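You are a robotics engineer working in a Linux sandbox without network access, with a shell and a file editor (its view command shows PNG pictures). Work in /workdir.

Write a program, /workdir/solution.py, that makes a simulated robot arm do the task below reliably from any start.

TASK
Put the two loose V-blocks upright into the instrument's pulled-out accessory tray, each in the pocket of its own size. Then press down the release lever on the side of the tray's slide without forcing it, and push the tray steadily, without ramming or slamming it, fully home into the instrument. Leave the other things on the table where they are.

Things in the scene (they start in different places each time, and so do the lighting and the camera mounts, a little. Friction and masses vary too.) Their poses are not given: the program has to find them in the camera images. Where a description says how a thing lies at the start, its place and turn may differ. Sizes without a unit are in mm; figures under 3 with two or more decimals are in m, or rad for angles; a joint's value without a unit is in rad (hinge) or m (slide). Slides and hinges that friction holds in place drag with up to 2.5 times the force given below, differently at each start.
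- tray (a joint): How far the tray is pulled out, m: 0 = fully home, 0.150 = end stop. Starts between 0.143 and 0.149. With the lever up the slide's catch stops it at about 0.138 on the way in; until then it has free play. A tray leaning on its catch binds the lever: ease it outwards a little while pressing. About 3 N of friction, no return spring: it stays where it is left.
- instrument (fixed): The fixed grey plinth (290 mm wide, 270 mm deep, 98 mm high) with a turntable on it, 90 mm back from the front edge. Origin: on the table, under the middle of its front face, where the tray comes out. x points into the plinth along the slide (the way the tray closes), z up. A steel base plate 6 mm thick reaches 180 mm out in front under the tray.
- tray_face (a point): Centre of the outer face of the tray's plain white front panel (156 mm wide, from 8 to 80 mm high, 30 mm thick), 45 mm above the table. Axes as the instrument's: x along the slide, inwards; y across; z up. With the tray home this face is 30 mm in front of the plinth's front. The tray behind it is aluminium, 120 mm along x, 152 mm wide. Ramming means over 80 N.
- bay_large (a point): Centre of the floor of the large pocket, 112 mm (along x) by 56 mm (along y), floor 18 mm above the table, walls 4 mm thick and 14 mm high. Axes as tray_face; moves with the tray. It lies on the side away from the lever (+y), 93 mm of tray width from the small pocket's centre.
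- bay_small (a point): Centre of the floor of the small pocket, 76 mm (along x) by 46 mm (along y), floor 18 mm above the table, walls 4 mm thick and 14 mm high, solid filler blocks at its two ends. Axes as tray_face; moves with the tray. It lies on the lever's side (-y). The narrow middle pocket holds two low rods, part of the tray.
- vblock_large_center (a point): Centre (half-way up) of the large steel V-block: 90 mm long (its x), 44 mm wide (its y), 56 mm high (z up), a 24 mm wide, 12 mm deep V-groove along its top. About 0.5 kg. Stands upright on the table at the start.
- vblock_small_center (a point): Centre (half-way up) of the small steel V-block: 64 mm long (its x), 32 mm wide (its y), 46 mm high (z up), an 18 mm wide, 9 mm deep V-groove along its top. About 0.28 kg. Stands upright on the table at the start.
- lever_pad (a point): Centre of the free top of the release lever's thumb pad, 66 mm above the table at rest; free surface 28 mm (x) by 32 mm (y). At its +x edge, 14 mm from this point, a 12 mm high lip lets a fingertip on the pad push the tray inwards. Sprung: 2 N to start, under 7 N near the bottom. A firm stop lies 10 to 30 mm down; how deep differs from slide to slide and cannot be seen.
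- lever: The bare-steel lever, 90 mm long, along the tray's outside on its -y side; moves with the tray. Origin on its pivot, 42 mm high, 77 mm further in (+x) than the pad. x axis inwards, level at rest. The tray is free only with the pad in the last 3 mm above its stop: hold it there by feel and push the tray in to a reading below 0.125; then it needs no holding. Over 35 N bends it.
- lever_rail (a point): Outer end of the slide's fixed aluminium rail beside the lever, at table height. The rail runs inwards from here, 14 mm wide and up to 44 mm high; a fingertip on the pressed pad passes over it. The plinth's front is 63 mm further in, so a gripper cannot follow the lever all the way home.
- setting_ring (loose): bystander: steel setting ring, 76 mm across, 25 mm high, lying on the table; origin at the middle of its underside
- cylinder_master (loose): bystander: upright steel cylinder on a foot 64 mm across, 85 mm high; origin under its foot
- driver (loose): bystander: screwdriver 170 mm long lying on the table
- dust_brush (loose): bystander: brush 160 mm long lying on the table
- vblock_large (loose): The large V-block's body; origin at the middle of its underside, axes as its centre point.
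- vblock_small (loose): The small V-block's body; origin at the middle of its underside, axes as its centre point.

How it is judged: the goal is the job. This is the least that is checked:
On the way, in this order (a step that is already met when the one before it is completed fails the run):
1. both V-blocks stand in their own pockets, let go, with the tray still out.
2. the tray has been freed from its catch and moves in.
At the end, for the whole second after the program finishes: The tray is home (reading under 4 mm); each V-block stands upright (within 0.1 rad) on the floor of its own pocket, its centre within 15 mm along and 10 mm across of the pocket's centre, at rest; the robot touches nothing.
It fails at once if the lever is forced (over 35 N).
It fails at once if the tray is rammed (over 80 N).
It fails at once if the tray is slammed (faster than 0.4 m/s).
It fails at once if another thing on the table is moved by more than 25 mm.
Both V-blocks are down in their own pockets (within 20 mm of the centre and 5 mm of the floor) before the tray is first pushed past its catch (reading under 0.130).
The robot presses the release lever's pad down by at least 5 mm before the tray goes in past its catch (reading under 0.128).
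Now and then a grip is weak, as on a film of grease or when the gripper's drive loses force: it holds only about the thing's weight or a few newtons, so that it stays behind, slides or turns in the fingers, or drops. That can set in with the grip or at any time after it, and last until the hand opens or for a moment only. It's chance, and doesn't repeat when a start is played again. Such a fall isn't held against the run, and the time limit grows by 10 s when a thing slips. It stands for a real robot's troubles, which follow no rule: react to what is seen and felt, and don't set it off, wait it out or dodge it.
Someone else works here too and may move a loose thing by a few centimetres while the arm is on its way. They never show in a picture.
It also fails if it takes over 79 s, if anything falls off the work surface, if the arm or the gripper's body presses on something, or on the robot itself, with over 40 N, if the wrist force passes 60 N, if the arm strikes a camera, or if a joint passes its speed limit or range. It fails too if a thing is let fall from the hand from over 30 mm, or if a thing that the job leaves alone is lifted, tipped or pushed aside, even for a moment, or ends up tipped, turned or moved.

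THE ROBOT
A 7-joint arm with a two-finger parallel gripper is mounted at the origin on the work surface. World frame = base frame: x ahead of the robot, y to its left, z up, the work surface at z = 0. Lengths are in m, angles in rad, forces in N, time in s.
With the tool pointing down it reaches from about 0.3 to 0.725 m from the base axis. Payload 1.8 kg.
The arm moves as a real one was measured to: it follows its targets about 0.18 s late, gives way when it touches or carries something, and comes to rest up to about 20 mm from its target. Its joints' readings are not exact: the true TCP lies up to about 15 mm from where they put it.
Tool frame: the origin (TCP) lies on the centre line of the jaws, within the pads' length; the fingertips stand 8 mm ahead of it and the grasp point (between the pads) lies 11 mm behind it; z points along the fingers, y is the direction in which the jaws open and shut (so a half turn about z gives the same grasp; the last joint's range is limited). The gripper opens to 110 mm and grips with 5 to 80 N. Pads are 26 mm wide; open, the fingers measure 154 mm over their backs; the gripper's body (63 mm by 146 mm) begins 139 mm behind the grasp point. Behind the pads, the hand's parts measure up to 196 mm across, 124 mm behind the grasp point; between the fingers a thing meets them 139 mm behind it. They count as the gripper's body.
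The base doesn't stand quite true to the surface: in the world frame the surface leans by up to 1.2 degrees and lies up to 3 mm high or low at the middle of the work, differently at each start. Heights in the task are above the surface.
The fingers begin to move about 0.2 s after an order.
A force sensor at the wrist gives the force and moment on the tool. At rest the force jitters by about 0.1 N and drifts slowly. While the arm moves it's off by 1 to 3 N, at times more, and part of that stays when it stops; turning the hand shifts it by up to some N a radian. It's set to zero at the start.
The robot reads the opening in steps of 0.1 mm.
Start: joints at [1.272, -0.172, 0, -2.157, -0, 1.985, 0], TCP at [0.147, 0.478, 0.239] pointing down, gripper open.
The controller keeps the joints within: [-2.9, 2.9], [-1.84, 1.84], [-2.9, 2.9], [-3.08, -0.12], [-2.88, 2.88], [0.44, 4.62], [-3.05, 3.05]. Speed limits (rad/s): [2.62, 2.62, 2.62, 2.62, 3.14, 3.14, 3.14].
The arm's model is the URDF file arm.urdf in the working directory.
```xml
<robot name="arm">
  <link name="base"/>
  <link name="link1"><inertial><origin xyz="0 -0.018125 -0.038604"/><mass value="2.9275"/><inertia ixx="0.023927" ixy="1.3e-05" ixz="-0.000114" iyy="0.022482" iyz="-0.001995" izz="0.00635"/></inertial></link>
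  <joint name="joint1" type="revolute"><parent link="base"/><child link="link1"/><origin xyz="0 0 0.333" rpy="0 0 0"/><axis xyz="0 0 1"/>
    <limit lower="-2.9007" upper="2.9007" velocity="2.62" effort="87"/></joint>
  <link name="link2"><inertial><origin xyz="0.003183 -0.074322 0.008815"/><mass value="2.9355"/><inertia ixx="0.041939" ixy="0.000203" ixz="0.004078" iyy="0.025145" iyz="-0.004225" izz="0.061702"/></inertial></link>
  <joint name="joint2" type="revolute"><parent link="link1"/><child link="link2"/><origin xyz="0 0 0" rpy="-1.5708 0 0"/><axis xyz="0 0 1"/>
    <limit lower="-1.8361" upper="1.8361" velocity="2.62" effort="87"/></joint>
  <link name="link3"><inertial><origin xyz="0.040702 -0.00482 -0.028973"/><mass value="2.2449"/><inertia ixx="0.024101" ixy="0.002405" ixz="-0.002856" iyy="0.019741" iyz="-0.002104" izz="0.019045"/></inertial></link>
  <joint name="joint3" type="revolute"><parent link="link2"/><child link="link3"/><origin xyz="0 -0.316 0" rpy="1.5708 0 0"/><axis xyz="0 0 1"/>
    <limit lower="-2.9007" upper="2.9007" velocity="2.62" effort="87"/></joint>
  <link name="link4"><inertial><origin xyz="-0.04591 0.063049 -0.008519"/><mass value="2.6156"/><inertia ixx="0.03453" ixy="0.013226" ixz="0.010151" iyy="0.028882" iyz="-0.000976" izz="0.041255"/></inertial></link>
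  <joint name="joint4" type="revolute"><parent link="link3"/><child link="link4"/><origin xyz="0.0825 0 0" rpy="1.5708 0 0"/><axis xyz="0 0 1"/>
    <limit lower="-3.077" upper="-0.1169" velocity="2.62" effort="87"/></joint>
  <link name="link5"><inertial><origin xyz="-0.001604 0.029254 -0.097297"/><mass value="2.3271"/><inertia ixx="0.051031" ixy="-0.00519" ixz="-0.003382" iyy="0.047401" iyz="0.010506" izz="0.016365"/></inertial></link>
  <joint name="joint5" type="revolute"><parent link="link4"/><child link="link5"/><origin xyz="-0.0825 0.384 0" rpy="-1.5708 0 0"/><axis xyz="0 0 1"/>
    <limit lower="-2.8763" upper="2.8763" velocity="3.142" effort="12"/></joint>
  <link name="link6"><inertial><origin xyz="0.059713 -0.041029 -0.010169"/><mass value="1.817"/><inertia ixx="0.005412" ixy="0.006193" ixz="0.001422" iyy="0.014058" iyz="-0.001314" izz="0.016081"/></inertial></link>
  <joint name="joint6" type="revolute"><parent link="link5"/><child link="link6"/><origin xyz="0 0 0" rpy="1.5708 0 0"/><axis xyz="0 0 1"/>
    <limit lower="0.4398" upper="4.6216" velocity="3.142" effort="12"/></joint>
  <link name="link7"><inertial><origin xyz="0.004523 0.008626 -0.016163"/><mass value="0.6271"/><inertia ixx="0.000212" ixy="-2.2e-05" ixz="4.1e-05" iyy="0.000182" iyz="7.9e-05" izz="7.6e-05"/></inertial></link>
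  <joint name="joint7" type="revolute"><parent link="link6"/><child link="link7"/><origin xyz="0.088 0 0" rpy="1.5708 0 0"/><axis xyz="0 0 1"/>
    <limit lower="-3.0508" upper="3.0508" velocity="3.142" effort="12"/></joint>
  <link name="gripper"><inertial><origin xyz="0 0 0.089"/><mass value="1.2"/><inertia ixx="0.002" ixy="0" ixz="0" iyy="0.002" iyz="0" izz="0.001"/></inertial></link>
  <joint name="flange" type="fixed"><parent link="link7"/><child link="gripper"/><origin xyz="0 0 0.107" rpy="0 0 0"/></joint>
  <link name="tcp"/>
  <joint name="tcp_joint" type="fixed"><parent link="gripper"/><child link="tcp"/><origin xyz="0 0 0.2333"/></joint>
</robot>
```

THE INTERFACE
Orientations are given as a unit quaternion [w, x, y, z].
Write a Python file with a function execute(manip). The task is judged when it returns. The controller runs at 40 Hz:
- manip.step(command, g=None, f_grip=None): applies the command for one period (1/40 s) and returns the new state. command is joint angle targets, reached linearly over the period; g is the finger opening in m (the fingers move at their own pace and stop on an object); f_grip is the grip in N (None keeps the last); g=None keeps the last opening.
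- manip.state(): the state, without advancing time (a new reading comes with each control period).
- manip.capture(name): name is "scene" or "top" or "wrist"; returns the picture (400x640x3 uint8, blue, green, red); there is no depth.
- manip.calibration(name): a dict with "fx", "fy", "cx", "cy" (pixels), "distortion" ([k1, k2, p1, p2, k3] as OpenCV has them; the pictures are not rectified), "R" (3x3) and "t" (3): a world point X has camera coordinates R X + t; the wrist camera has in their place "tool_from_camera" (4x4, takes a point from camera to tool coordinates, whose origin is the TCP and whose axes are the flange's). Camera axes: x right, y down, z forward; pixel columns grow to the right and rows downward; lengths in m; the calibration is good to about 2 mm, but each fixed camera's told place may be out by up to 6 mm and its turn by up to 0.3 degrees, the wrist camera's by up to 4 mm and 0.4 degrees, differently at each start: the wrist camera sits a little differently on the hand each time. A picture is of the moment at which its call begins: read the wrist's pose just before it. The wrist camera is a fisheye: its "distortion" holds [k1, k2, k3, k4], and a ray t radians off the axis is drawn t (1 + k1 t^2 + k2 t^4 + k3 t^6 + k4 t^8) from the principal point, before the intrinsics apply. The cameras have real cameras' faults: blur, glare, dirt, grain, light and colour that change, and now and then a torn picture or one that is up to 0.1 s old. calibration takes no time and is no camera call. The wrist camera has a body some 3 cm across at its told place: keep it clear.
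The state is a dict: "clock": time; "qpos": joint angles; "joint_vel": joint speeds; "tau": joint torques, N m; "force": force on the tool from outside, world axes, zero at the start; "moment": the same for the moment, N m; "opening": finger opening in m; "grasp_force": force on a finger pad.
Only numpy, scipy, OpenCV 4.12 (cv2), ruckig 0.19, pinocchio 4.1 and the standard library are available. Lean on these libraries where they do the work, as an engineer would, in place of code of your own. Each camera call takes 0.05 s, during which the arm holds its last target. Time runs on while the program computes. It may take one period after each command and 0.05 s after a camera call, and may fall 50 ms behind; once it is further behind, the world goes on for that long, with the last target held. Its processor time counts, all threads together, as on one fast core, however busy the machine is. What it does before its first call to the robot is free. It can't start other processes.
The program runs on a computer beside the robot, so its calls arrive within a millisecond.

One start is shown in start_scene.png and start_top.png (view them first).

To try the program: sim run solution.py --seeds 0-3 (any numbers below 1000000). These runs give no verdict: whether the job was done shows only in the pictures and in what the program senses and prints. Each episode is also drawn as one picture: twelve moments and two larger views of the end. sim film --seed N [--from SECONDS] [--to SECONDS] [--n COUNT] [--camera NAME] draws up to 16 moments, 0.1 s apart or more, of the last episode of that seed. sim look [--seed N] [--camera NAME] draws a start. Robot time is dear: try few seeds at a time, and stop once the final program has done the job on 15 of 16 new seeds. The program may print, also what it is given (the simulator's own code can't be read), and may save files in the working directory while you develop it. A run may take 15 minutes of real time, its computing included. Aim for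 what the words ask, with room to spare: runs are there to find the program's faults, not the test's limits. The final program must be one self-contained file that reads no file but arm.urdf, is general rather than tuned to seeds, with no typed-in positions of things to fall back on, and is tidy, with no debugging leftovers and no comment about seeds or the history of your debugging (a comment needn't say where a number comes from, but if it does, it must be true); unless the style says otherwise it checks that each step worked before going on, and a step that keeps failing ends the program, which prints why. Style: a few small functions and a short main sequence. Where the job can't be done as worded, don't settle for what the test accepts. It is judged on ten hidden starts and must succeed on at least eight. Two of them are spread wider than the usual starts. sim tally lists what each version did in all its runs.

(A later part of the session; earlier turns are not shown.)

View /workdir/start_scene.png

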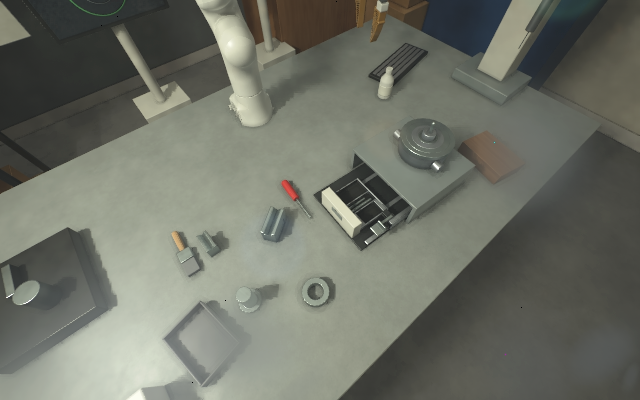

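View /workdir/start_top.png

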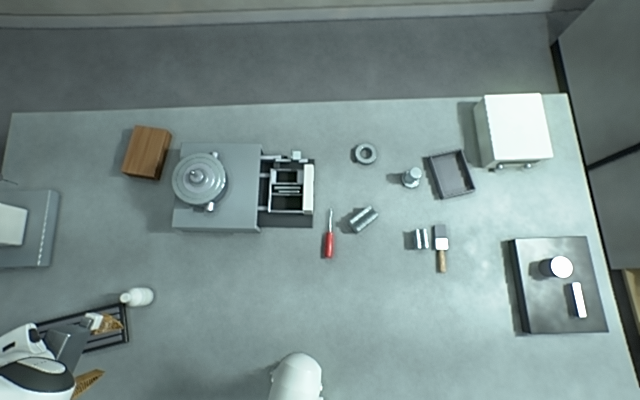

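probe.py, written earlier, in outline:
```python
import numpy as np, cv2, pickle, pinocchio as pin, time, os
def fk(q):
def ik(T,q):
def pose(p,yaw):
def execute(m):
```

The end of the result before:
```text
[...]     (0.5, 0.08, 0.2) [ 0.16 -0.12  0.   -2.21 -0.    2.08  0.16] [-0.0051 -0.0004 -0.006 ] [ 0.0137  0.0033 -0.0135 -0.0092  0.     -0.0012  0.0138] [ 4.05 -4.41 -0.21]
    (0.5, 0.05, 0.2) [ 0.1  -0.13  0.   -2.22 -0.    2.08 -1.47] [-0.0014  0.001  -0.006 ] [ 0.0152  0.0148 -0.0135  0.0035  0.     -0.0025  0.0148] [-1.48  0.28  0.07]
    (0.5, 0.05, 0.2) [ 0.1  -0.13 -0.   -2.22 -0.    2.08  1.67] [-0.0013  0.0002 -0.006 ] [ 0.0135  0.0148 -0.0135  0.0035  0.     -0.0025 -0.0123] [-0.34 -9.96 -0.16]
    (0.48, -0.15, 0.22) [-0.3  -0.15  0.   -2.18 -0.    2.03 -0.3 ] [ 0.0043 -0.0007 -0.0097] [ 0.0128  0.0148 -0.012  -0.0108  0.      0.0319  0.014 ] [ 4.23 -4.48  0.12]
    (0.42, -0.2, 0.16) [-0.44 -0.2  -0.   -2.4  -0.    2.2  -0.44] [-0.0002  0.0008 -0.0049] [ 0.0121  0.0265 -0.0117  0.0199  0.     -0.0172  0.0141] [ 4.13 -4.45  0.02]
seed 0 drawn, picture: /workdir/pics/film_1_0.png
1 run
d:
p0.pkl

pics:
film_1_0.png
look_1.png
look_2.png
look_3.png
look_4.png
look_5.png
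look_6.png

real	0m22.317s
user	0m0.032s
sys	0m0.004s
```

```bash
cd /workdir; python3 -c "
import cv2,numpy as np,pickle
o=pickle.load(open('d/p0.pkl','rb'))
im=[s[2] for s in o['shots'] if s[0]=='wrist']+[o['shots'][-1][2]]
cv2.imwrite('m.png',np.vstack([np.hstack(im[i:i+2]) for i in (0,2,4,6)]))
np.set_printoptions(precision=4,suppress=True,linewidth=200)
for c,s in o['log'][60:185:3]: print(round(s['clock'],2),s['qpos']-c,s['force'].round(1),s['tau'].round(1))
"
```

View /workdir/m.png

View /workdir/pics/film_1_0.png

```text
1.82 [ 0.1185  0.0674 -0.0138  0.0431  0.      0.0227 -0.0631] [ 4.5 -3.6  0.1] [  1.1 -24.8   0.8  25.3   0.7   1.9   0.3]
1.9 [ 0.0996  0.0612 -0.0138  0.0382  0.      0.0217 -0.0584] [ 4.9 -4.5  0. ] [  1.1 -24.2   0.9  25.4   0.8   1.9   0.3]
1.98 [ 0.0802  0.0545 -0.0138  0.0328  0.      0.0207 -0.0529] [ 4.4 -5.3 -0. ] [  1.1 -23.7   1.   25.4   0.8   1.9   0.3]
2.05 [ 0.061   0.0478 -0.0138  0.0274  0.      0.0199 -0.047 ] [ 5.2 -4.8  0.1] [  1.1 -23.2   1.1  25.5   0.8   1.9   0.3]
2.12 [ 0.0432  0.0414 -0.0138  0.0222  0.      0.0191 -0.0408] [ 3.8 -5.   0. ] [  0.9 -22.8   1.1  25.5   0.8   2.    0.3]
2.2 [ 0.028   0.0357 -0.0138  0.0176  0.      0.0186 -0.0347] [ 3.6 -5.4  0.1] [  0.7 -22.5   1.   25.6   0.9   2.    0.3]
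2.27 [ 0.0168  0.0311 -0.0138  0.0137  0.      0.0184 -0.0291] [ 4.4 -4.8  0.2] [  0.4 -22.4   0.9  25.6   0.8   2.    0.3]
2.35 [ 0.0109  0.0281 -0.0138  0.011   0.      0.0184 -0.0244] [ 4.2 -4.9 -0.2] [  0.1 -22.3   0.7  25.6   0.8   2.    0.3]
2.42 [ 0.0096  0.0266 -0.0138  0.0095 -0.      0.0184 -0.0204] [ 4.  -4.4 -0.3] [ -0.4 -22.4   0.4  25.6   0.8   2.    0.3]
2.5 [ 0.0096  0.0261 -0.0136  0.0089  0.      0.0184 -0.0175] [ 4.  -4.3 -0.1] [ -0.4 -22.4   0.4  25.6   0.8   2.    0.3]
2.58 [ 0.0096  0.0261 -0.0135  0.0086  0.      0.0184 -0.016 ] [ 4.1 -4.3 -0.1] [ -0.4 -22.5   0.4  25.6   0.8   2.    0.3]
2.65 [ 0.0096  0.0261 -0.0135  0.0084  0.      0.0184 -0.0153] [ 4.3 -4.2 -0.2] [ -0.4 -22.5   0.4  25.6   0.8   2.    0.3]
2.73 [ 0.0096  0.0261 -0.0135  0.0084  0.      0.0184 -0.0149] [ 4.1 -4.2 -0.3] [ -0.4 -22.5   0.4  25.6   0.8   2.1   0.3]
2.8 [ 0.0096  0.0261 -0.0135  0.0084  0.      0.0184 -0.0147] [ 4.3 -4.3 -0.2] [ -0.4 -22.4   0.4  25.6   0.8   2.    0.3]
2.88 [ 0.0096  0.0261 -0.0135  0.0084  0.      0.0184 -0.0146] [ 4.2 -4.3 -0.3] [ -0.4 -22.4   0.4  25.6   0.8   2.    0.3]
2.95 [ 0.0096  0.0261 -0.0135  0.0084  0.      0.0184 -0.0146] [ 4.1 -4.3 -0.2] [ -0.4 -22.4   0.4  25.6   0.8   2.    0.3]
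3.02 [ 0.0096  0.0261 -0.0135  0.0084  0.      0.0184 -0.0146] [ 4.2 -4.3 -0.1] [ -0.4 -22.5   0.4  25.6   0.8   2.    0.3]
3.25 [ 0.0097  0.0258 -0.0135  0.0083  0.      0.0182 -0.0145] [ 4.2 -4.3 -0.1] [ -0.4 -22.5   0.4  25.6   0.8   2.    0.3]
3.33 [ 0.0108  0.0217 -0.0135  0.0066  0.      0.0159 -0.0133] [ 4.2 -4.3 -0.2] [ -0.4 -22.4   0.4  25.6   0.8   2.    0.3]
3.4 [ 0.014   0.0104 -0.0135  0.0018  0.      0.0093 -0.0102] [ 4.2 -4.3 -0.2] [ -0.5 -22.1   0.3  25.6   0.8   2.1   0.3]
3.48 [ 0.0195 -0.0096 -0.0135 -0.0066  0.     -0.0023 -0.0047] [ 4.2 -4.3 -0.1] [ -0.9 -21.2   0.   25.5   0.8   2.4   0.3]
3.55 [ 0.0269 -0.0373 -0.0135 -0.0185  0.     -0.0186  0.0031] [ 4.2 -4.1  0.2] [ -1.3 -19.9  -0.3  25.6   0.7   2.8   0.2]
3.62 [ 0.0341 -0.0683 -0.0135 -0.0328  0.     -0.0382  0.0126] [ 3.2 -4.2 -0. ] [ -1.5 -19.   -0.4  26.1   0.6   3.5   0. ]
3.7 [ 0.0396 -0.0966 -0.0135 -0.0485  0.     -0.0523  0.023 ] [ 3.1 -4.4  0.8] [ -1.5 -18.7  -0.4  26.5   0.6   3.6  -0.2]
3.77 [ 0.0426 -0.1162 -0.0135 -0.0619  0.     -0.0567  0.0328] [ 3.3 -4.6  0.9] [ -1.4 -19.4  -0.3  26.7   0.5   3.5  -0.4]
3.85 [ 0.0428 -0.1231 -0.0135 -0.0695  0.     -0.0544  0.0374] [ 3.9 -4.4  0.6] [ -1.3 -20.9  -0.3  26.7   0.5   3.5  -0.3]
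3.92 [ 0.04   -0.1167 -0.0135 -0.07    0.     -0.0473  0.0369] [ 3.6 -4.2 -0.1] [ -1.1 -23.   -0.1  26.7   0.5   3.4  -0.3]
4.0 [ 0.0349 -0.0988 -0.0135 -0.0643  0.     -0.0369  0.0332] [ 3.7 -4.1 -0.3] [ -0.8 -25.4   0.1  26.8   0.6   3.4  -0.3]
4.08 [ 0.0284 -0.0731 -0.0135 -0.054   0.     -0.0247  0.0275] [ 4.9 -5.   0.1] [ -0.6 -27.7   0.3  26.9   0.6   3.3  -0.3]
4.15 [ 0.0218 -0.0449 -0.0135 -0.0416  0.     -0.0132  0.0215] [ 4.9 -5.1 -0.9] [ -0.4 -29.6   0.5  27.    0.6   3.3  -0.3]
4.22 [ 0.0168 -0.0207 -0.0135 -0.03    0.     -0.0049  0.0168] [ 5.  -5.2 -0.7] [ -0.3 -30.9   0.6  27.    0.6   3.3  -0.3]
4.3 [ 0.0142 -0.0051 -0.0135 -0.0213  0.     -0.0015  0.0144] [ 4.8 -4.8 -0.8] [ -0.5 -31.2   0.6  26.9   0.6   3.4  -0.3]
4.38 [ 0.0137  0.0021 -0.0135 -0.016   0.     -0.0012  0.0138] [ 4.2 -4.3 -0.8] [ -0.7 -30.7   0.4  26.7   0.6   3.3  -0.3]
4.45 [ 0.0137  0.0033 -0.0135 -0.0135  0.     -0.0012  0.0138] [ 3.9 -4.5 -0.4] [ -0.7 -30.    0.4  26.4   0.6   3.2  -0.3]
4.53 [ 0.0137  0.0033 -0.0135 -0.0115  0.     -0.0012  0.0138] [ 4.3 -4.3 -0.1] [ -0.7 -29.8   0.5  26.1   0.6   3.1  -0.3]
4.6 [ 0.0137  0.0033 -0.0135 -0.01    0.     -0.0012  0.0138] [ 4.2 -4.4 -0.1] [ -0.7 -29.8   0.4  26.1   0.6   3.1  -0.3]
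4.67 [ 0.0137  0.0033 -0.0135 -0.0094  0.     -0.0012  0.0138] [ 4.  -4.5 -0.2] [ -0.7 -29.8   0.4  26.2   0.6   3.1  -0.3]
4.75 [ 0.0137  0.0033 -0.0135 -0.0092  0.     -0.0012  0.0138] [ 4.  -4.6 -0.1] [ -0.7 -29.9   0.5  26.3   0.6   3.1  -0.3]
4.83 [ 0.0138  0.0033 -0.0135 -0.0092  0.     -0.0012  0.0138] [ 4.  -4.4 -0.3] [ -0.7 -29.9   0.5  26.3   0.6   3.1  -0.3]
4.9 [ 0.0137  0.0033 -0.0135 -0.0092  0.     -0.0012  0.0138] [ 4.  -4.4 -0.2] [ -0.7 -29.9   0.4  26.3   0.6   3.1  -0.3]
5.12 [ 0.0137  0.0033 -0.0135 -0.0092  0.     -0.0012  0.0138] [ 3.8 -4.5 -0.2] [ -0.7 -29.9   0.5  26.3   0.6   3.1  -0.3]
5.2 [ 0.0139  0.0034 -0.0135 -0.0092  0.     -0.0012  0.0174] [ 3.9 -4.5 -0.3] [ -0.7 -29.9   0.5  26.3   0.6   3.1  -0.3]
```

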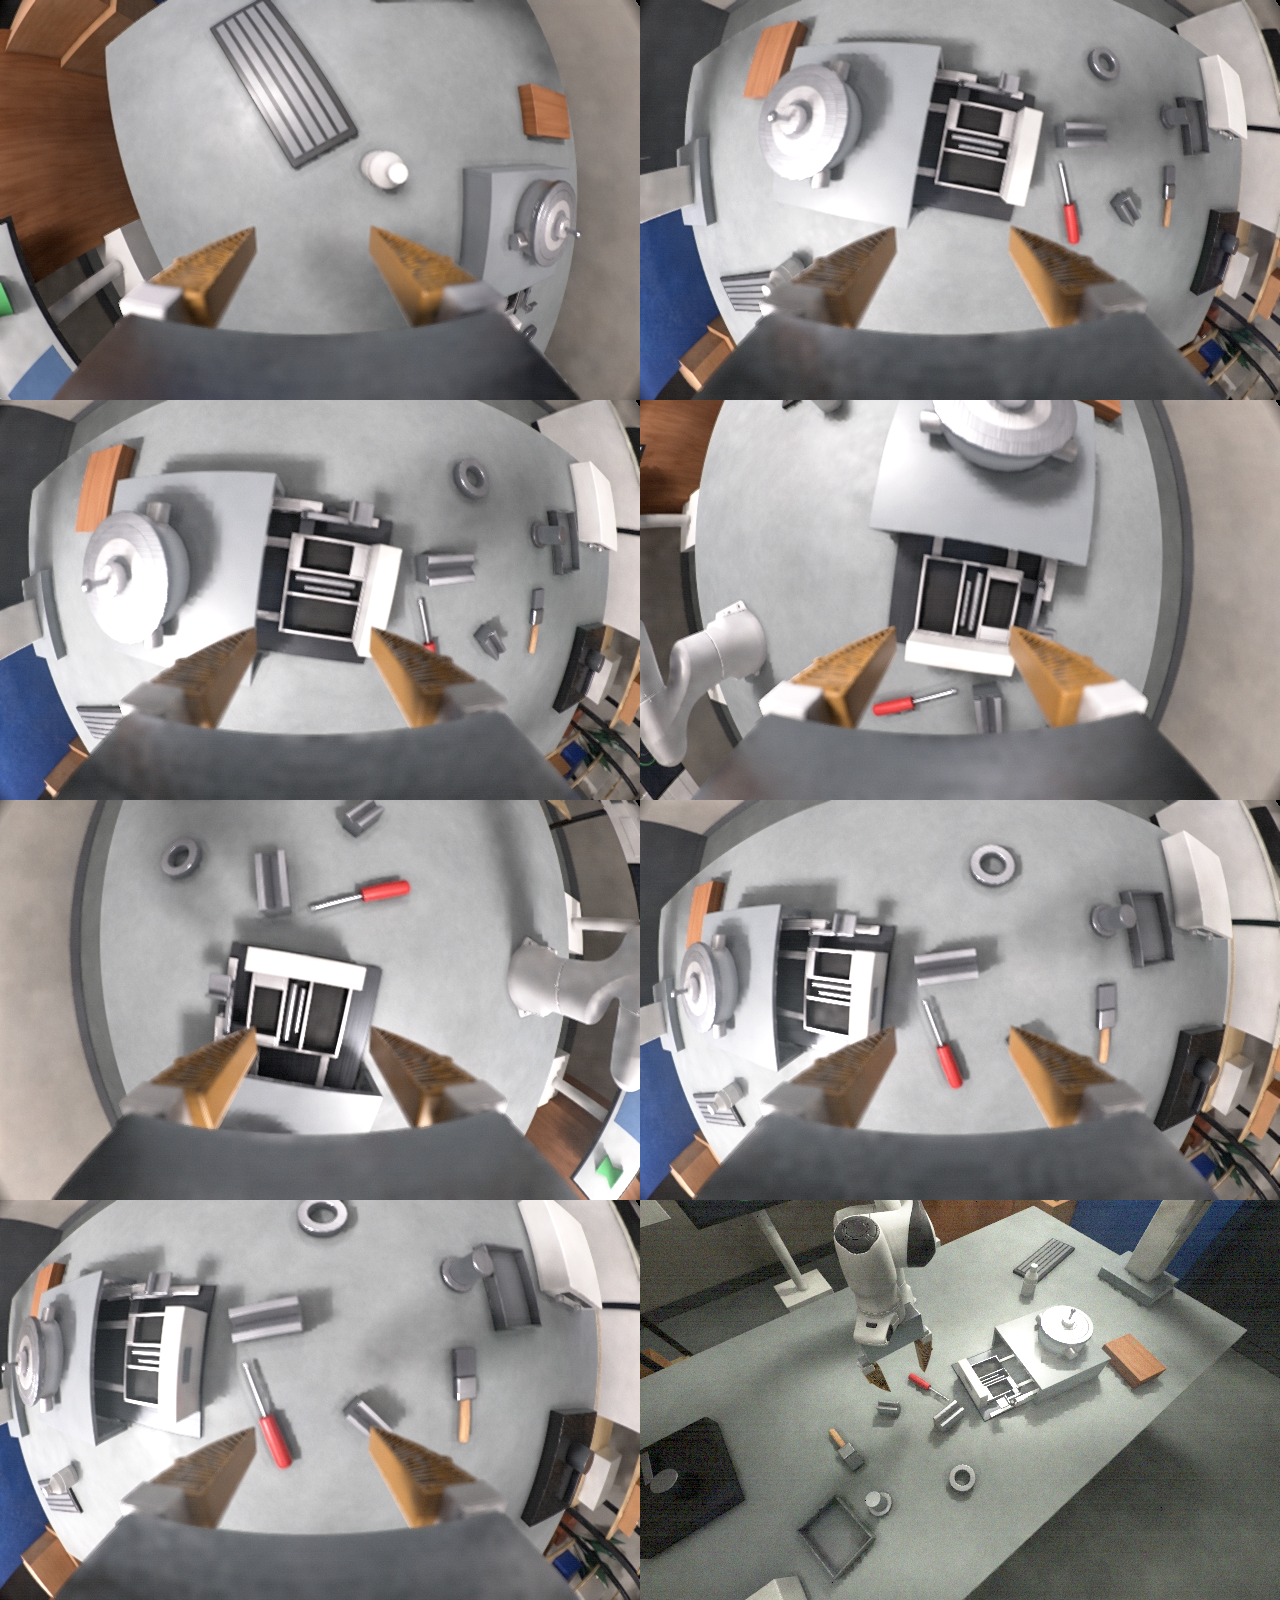

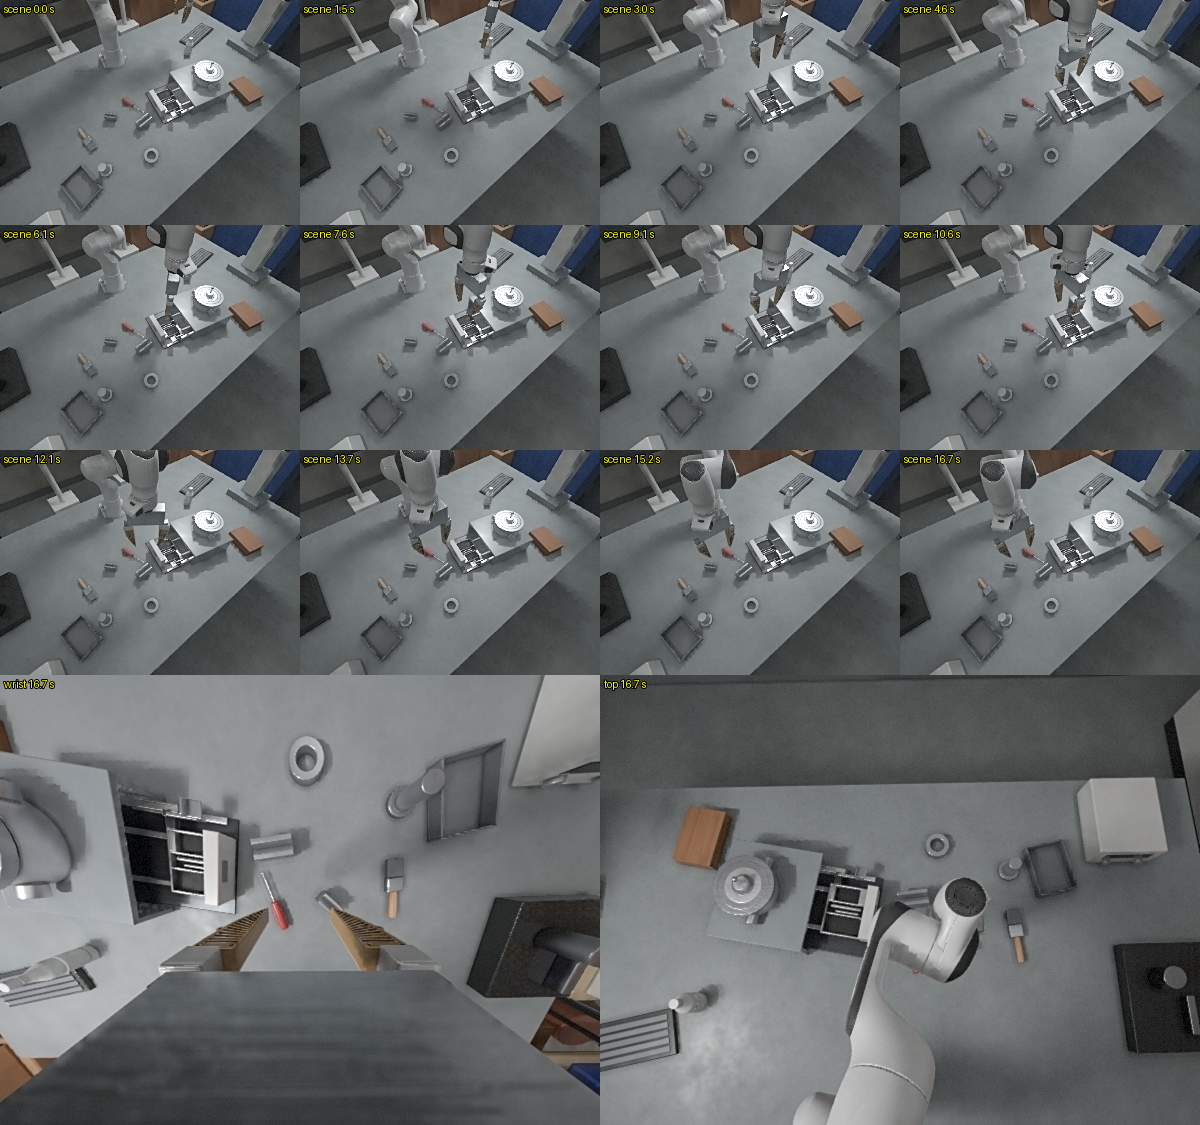

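```bash
cd /workdir; cat > u.py <<'E'
import numpy as np, cv2, pickle
from probe import fk
np.set_printoptions(precision=4,suppress=True,linewidth=200)
def cam_of(cal,n,s):
    c=cal[n]
    if n=='wrist': return np.linalg.inv(fk(s['qpos'])@c['tool_from_camera'])
    T=np.eye(4);T[:3,:3]=c['R'];T[:3,3]=c['t'];return T
def proj(c,T,X):
    P=X@T[:3,:3].T+T[:3,3]; k=c['distortion']; r=np.hypot(P[...,0],P[...,1])+1e-12
    if len(k)==4:
        t=np.arctan2(r,P[...,2]); s=t*(1+k[0]*t**2+k[1]*t**4+k[2]*t**6+k[3]*t**8)/r
    else:
        t=r/P[...,2]; s=(1+k[0]*t**2+k[1]*t**4)/P[...,2]
    return np.stack([P[...,0]*s*c['fx']+c['cx'],P[...,1]*s*c['fy']+c['cy']],-1)
E
python3 -c "
from u import *
o=pickle.load(open('d/p0.pkl','rb'))
W=[s for s in o['shots'] if s[0]=='wrist']
cr=[W[2][2][70:290,230:490],W[3][2][110:330,190:450],W[4][2][30:250,170:430],W[6][2][40:260,80:340]]
cr=[cv2.resize(c,None,fx=3.5,fy=3.5,interpolation=cv2.INTER_CUBIC) for c in cr]
cv2.imwrite('m.png',np.vstack([np.hstack(cr[:2]),np.hstack(cr[2:])]))
"
```

View /workdir/m.png

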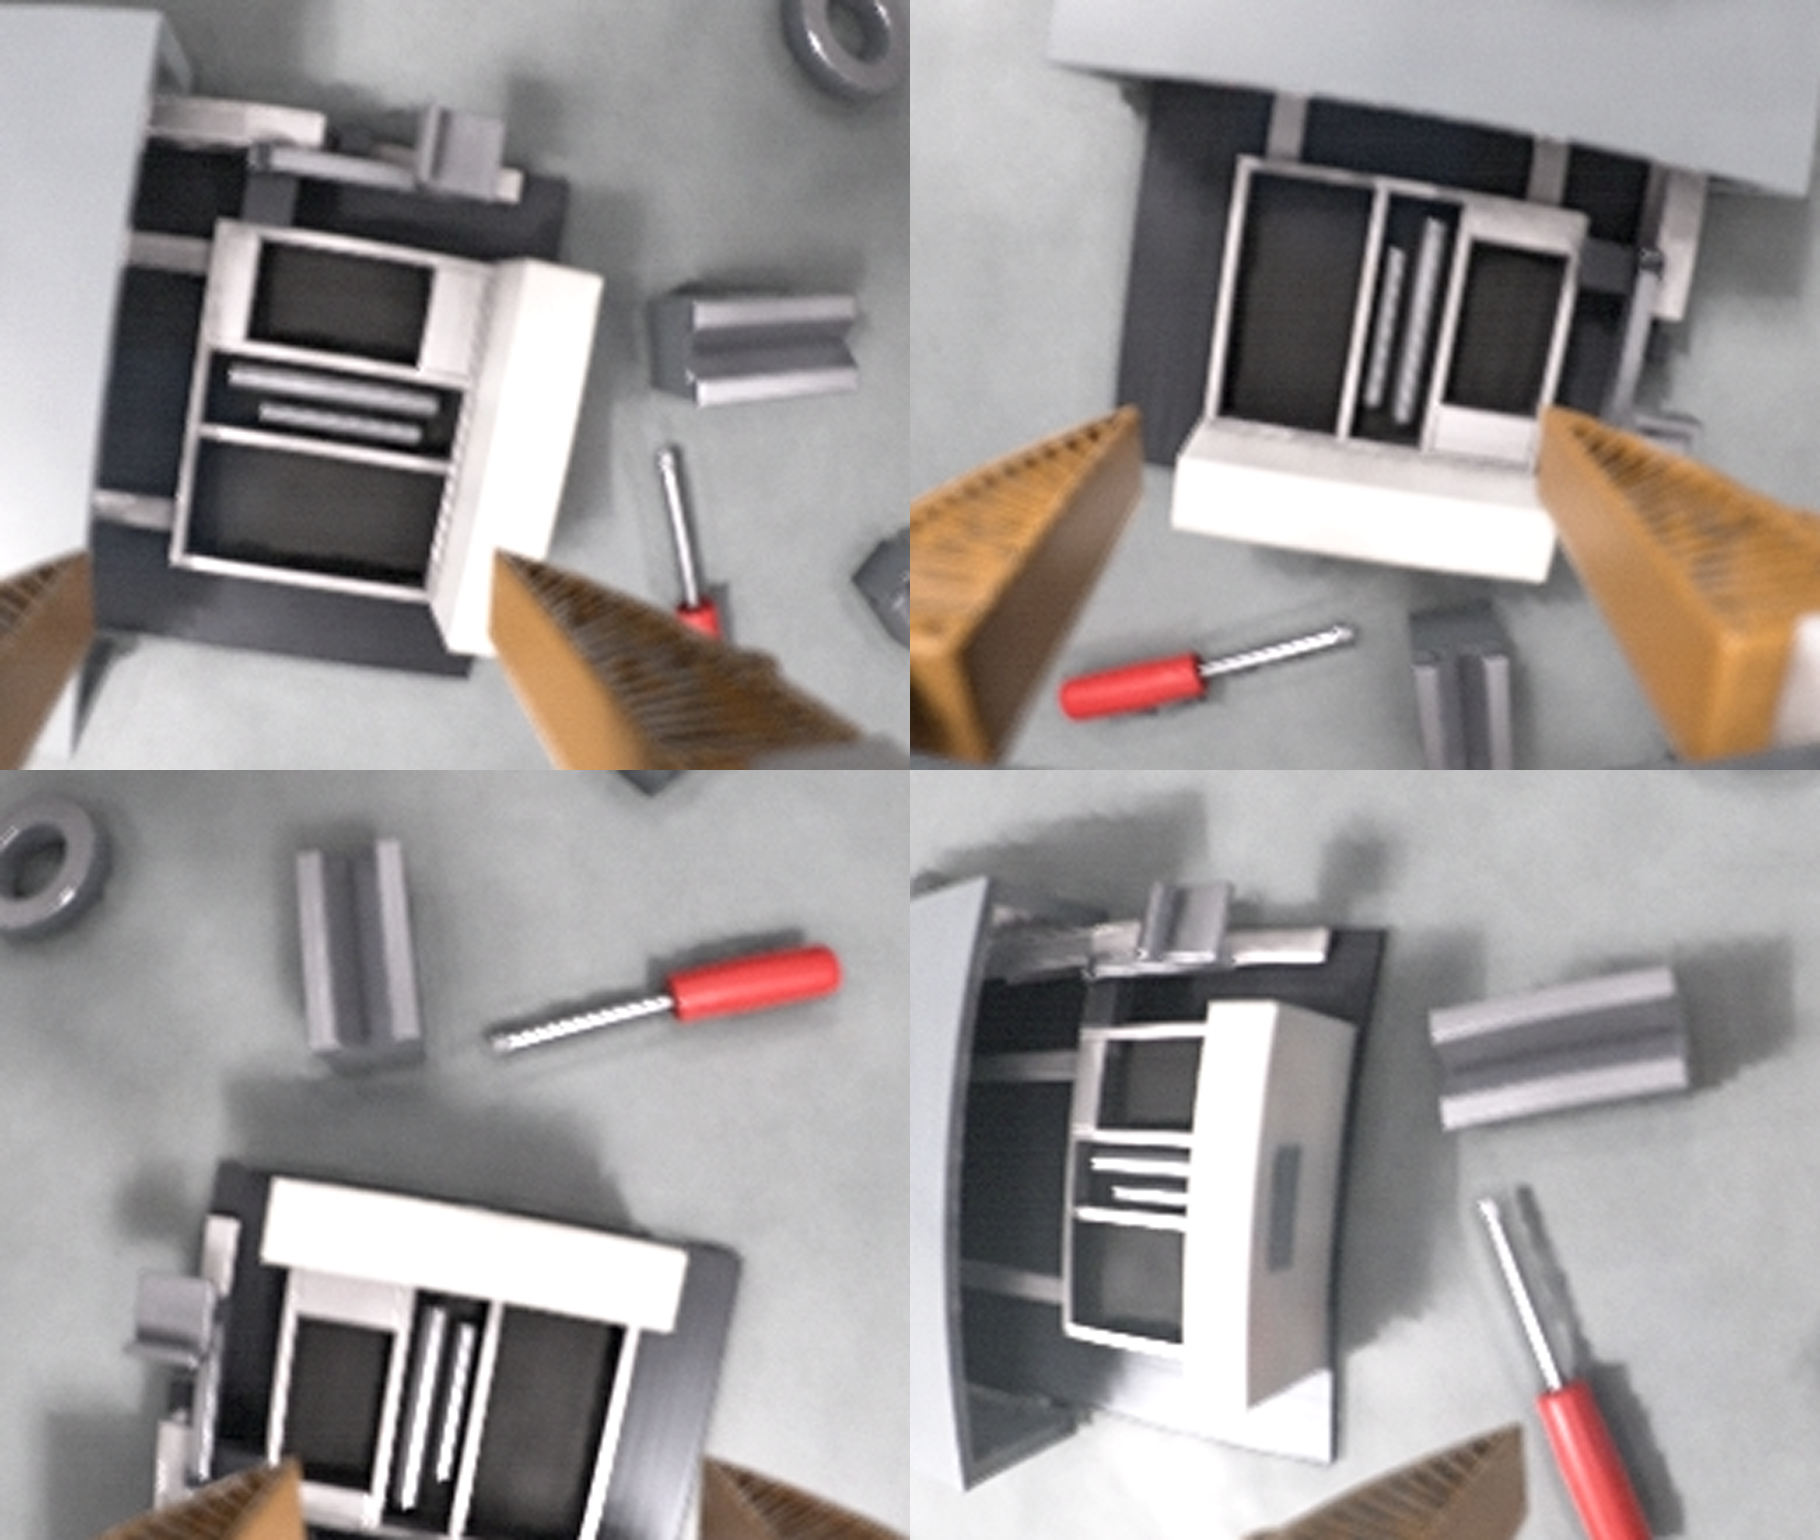

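```bash
cd /workdir; cat > vis.py <<'E'
import cv2, numpy as np, pinocchio as pin
from collections import namedtuple
MM=1e-3
def frame(p=(0,0,0),yaw=0.):
    T=np.eye(4); T[:3,:3]=pin.exp3(np.array([0,0,float(yaw)])); T[:3,3]=p; return T
def apply(T,X): return np.asarray(X)@T[:3,:3].T+T[:3,3]
def yaw_of(T): return np.arctan2(T[1,0],T[0,0])
inv=np.linalg.inv

Model=namedtuple('Model','ends sign boxes top')
def outline(x0,x1,y0,y1,z,sign=0):
    c=[(x0,y0,z),(x1,y0,z),(x1,y1,z),(x0,y1,z)]
    return [(c[i],c[(i+1)%4],sign) for i in range(4)]
def make_model(edges,boxes,top,piece):
    ends,signs=[],[]
    for a,b,s in edges:
        p=np.linspace(a,b,max(1,round(np.linalg.norm(np.subtract(a,b))/piece))+1)
        ends+=list(zip(p[:-1],p[1:])); signs+=[s]*(len(p)-1)
    return Model(np.array(ends)*MM,np.array(signs),np.array(boxes).reshape(-1,3,2)*MM,top*MM)
def block_model(L,W,H,g,d):
    x,y=L/2,W/2
    prof=[(-y,0),(-y,H),(-g/2,H),(0,H-d),(g/2,H),(y,H),(y,0)]
    e=[((-x,*p),(x,*p),0) for p in prof]
    e+=[((s,*prof[i-1]),(s,*prof[i]),0) for s in(-x,x) for i in range(7)]
    return make_model(e,[(-x,x,-y,y,0,H-d),(-x,x,-y,-g/2,0,H),(-x,x,g/2,y,0,H)],H,22)
LARGE=block_model(90,44,56,24,12); SMALL=block_model(64,32,46,18,9)
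TRAY=make_model(outline(34,146,16,72,32,-1)+outline(52,128,-72,-26,32,-1)+outline(34,146,-22,12,32,-1)
   +outline(30,150,-76,76,32,1)[:3]+outline(0,30,-78,78,80,1),[(0,30,-78,78,8,80),(176,446,-145,145,0,98)],32,24)

def hidden(eye,X,T,boxes):
    Ti=inv(T); o=apply(Ti,eye); d=apply(Ti,X)-o+1e-12
    t=(boxes+np.array([.4,-.4])*MM-o[:,None])[None]/d[:,None,:,None]
    near,far=t.min(3).max(2),t.max(3).min(2)
    return ((near<far)&(near<1)&(far>0)).any(1)

class View:
    def __init__(s,img,cal,T,occ=()):
        s.img=img; s.cal=cal; s.T=T; s.eye=inv(T)[:3,3]; s.occ=list(occ)
        g=cv2.GaussianBlur(cv2.cvtColor(img,cv2.COLOR_BGR2GRAY).astype(np.float32),(0,0),.7)
        s.grey=np.log(g+25)
    def project(s,X):
        P=apply(s.T,X); c=s.cal; k=c['distortion']; r=np.hypot(P[...,0],P[...,1])+1e-12
        if len(k)==4:
            t=np.arctan2(r,P[...,2])
        else: t=r/P[...,2]; k=k[[0,1,4]]
        sc=t*np.polyval([*k[::-1],1],t*t)/r
        return P[...,:2]*sc[...,None]*(c['fx'],c['fy'])+(c['cx'],c['cy'])
    def sample(s,uv):
        m=uv.reshape(uv.shape[0],-1,2).astype(np.float32)
        return cv2.remap(s.grey,m,None,cv2.INTER_CUBIC,borderMode=cv2.BORDER_REPLICATE).reshape(uv.shape[:-1])
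    def sees(s,X,extra=()):
        uv=s.project(X); ok=((uv>3)&(uv<np.array(s.grey.shape[::-1])-4)).all(1)
        for T,b in [*s.occ,*extra]: ok&=~hidden(s.eye,X,T,b)
        return ok

OFF=np.arange(-8,8.01,.5)
def edges(view,model,T,reach):
    X=apply(T,model.ends); u=np.linspace(.15,.85,7)[:,None]
    P=X[:,:1]*(1-u)+X[:,1:]*u
    ok=view.sees(P[:,::3].reshape(-1,3),[(T,model.boxes)]).reshape(-1,3).all(1)
    uv=view.project(P); d=uv[:,-1]-uv[:,0]; L=np.linalg.norm(d,axis=1); ok&=L>2
    if not ok.any(): return None
    P,uv,n,L,sg=P[ok],uv[ok],(d[:,::-1]*(1,-1)/L[:,None])[ok],L[ok],model.sign[ok]
    prof=view.sample(uv[:,:,None]+n[:,None,None]*OFF[:,None]).mean(1)
    g=np.gradient(prof,.5,axis=1)
    g=np.where(sg[:,None]==0,abs(g),np.maximum(g*sg[:,None],0))
    a,b,c=g[:,:-2],g[:,1:-1],g[:,2:]
    val=np.where((b>=a)&(b>c),b/(b+.03),0)*np.exp(-.5*(OFF[1:-1]/reach)**2)
    i=np.arange(len(g)),val.argmax(1)
    off=OFF[1:-1][i[1]]+.25*(a[i]-c[i])/np.minimum(a[i]-2*b[i]+c[i],-1e-9)
    st=np.where(val[i]>0,b[i]/(b[i]+.03),0)
    return P[:,3],n,np.clip(off,-8,8),st,np.minimum(L,12)/12

def fit(views,model,T0,sigma,reaches=(4,3,2,1.5,1,1)):
    T=T0.copy(); x=np.zeros(6); W=np.diag(1/np.asarray(sigma,float)**2)
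    for reach in reaches:
        H,b=W.copy(),-W@x; sup=tot=0
        for v in views:
            e=edges(v,model,T,reach)
            if e is None: continue
            P,n,off,st,L=e
            G=np.stack([((v.project(P+d*1e-4)-v.project(P))*n).sum(1)*1e4 for d in np.eye(3)],1)
            J=np.c_[G,np.cross(P-T[:3,3],G)]
            w=st*L/(1+(off/(.7*reach))**2)/.5**2
            H+=J.T@(J*w[:,None]); b+=J.T@(w*off)
            sup+=(st*L*np.exp(-.5*(off/.8)**2)).sum(); tot+=L.sum()
        dx=np.linalg.solve(H,b); x+=dx
        T[:3,3]+=dx[:3]; T[:3,:3]=pin.exp3(dx[3:])@T[:3,:3]
    return T,sup/(tot+1)

def draw(view,model,T,img,k=1,col=(0,0,255),o=(0,0)):
    X=apply(T,model.ends); ok=view.sees(X.mean(1),[(T,model.boxes)])
    for a,b in (view.project(X[ok])-o+.5)*k-.5: cv2.line(img,tuple((a*16).astype(int).tolist()),tuple((b*16).astype(int).tolist()),col,1,cv2.LINE_AA,4)
def ortho(view,T,xs,ys,z):
    X=np.stack(np.broadcast_arrays(xs[None],ys[:,None],z),-1)
    return view.project(apply(T,X))
E
cat > t1.py <<'E'
from u import *; from vis import *
from scipy.spatial.transform import Rotation as Ro
o=pickle.load(open('d/p0.pkl','rb')); cal=o['cal']
V=[(n,View(im,cal[n],cam_of(cal,n,s))) for n,s,im in o['shots']]
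def unproj(v,uv,z):
    from scipy.optimize import fsolve
    return fsolve(lambda p:v.project(np.r_[p,z])-uv,[.5,0])
W=[v for n,v in V if n=='wrist']
a=unproj(W[4],(170+275/3.5,30+410/3.5),.08); b=unproj(W[4],(170+685/3.5,30+483/3.5),.08); print(a,b)
T0=frame([*(a+b)/2,0],np.arctan2(*(b-a)[::-1])-np.pi/2)
ims=[];orth=[]
for v in W[1:]+[V[1][1],V[0][1]]:
    T,s=fit([v],TRAY,T0,[.02,.02,.02,1e-4,1e-4,.1],(8,6,4,3,2,1,1)); 
    T2,s2=fit([v],TRAY,T,[.02,.02,.02,.03,.03,.1])
    print(T[:3,3],round(s,2),T2[:3,3],Ro.from_matrix(T2[:3,:3]).as_euler('ZYX',degrees=True),round(s2,2))
    r=[]
    for z in (.032,.066):
        uv=ortho(v,T2,np.arange(-.02,.2,.0005),np.arange(.1,-.16,-.0005),z)
        im=cv2.remap(v.img,uv.astype(np.float32),None,cv2.INTER_CUBIC)
        for x in range(0,200,20): im[::4,(x+20)*2]=(0,0,255) if x%100==0 else (0,255,0)
        for y in range(-140,100,20): im[(100-y)*2,::4]=(0,0,255) if y%100==0 else (0,255,0)
        r.append(im)
    orth.append(np.vstack(r))
cv2.imwrite('m.png',np.hstack([orth[i] for i in(0,1,3,5)]))
E
python3 t1.py
```

View /workdir/m.png

```text
[ 0.5829 -0.038 ] [ 0.4254 -0.0109]
[ 0.5047 -0.026   0.013 ] 0.5 [ 0.5054 -0.0266  0.015 ] [80.267   0.7    -1.3085] 0.52
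[ 0.5043 -0.0265  0.0112] 0.43 [ 0.5049 -0.0274  0.0146] [80.2161  1.1929 -0.9729] 0.45
[ 0.5053 -0.0293  0.0099] 0.48 [ 0.5059 -0.0297  0.0111] [80.4282  0.5686 -0.9197] 0.49
[ 0.5054 -0.0254  0.0124] 0.4 [ 0.5059 -0.0266  0.0156] [80.6623  0.8768 -1.2385] 0.43
[ 0.4959 -0.0257 -0.0001] 0.4 [ 0.4962 -0.0294  0.006 ] [81.0484  0.5756 -0.576 ] 0.4
[ 0.4919 -0.0283  0.0075] 0.52 [ 0.4909 -0.0313  0.0114] [80.6537  0.4571 -0.2074] 0.54
[ 0.4997 -0.0183  0.0221] 0.6 [ 0.4988 -0.019   0.0272] [78.6178 -0.0143 -0.5292] 0.61
[ 0.5003 -0.0222  0.0175] 0.72 [ 0.5005 -0.0221  0.0178] [79.0982 -0.3903 -0.124 ] 0.73
```

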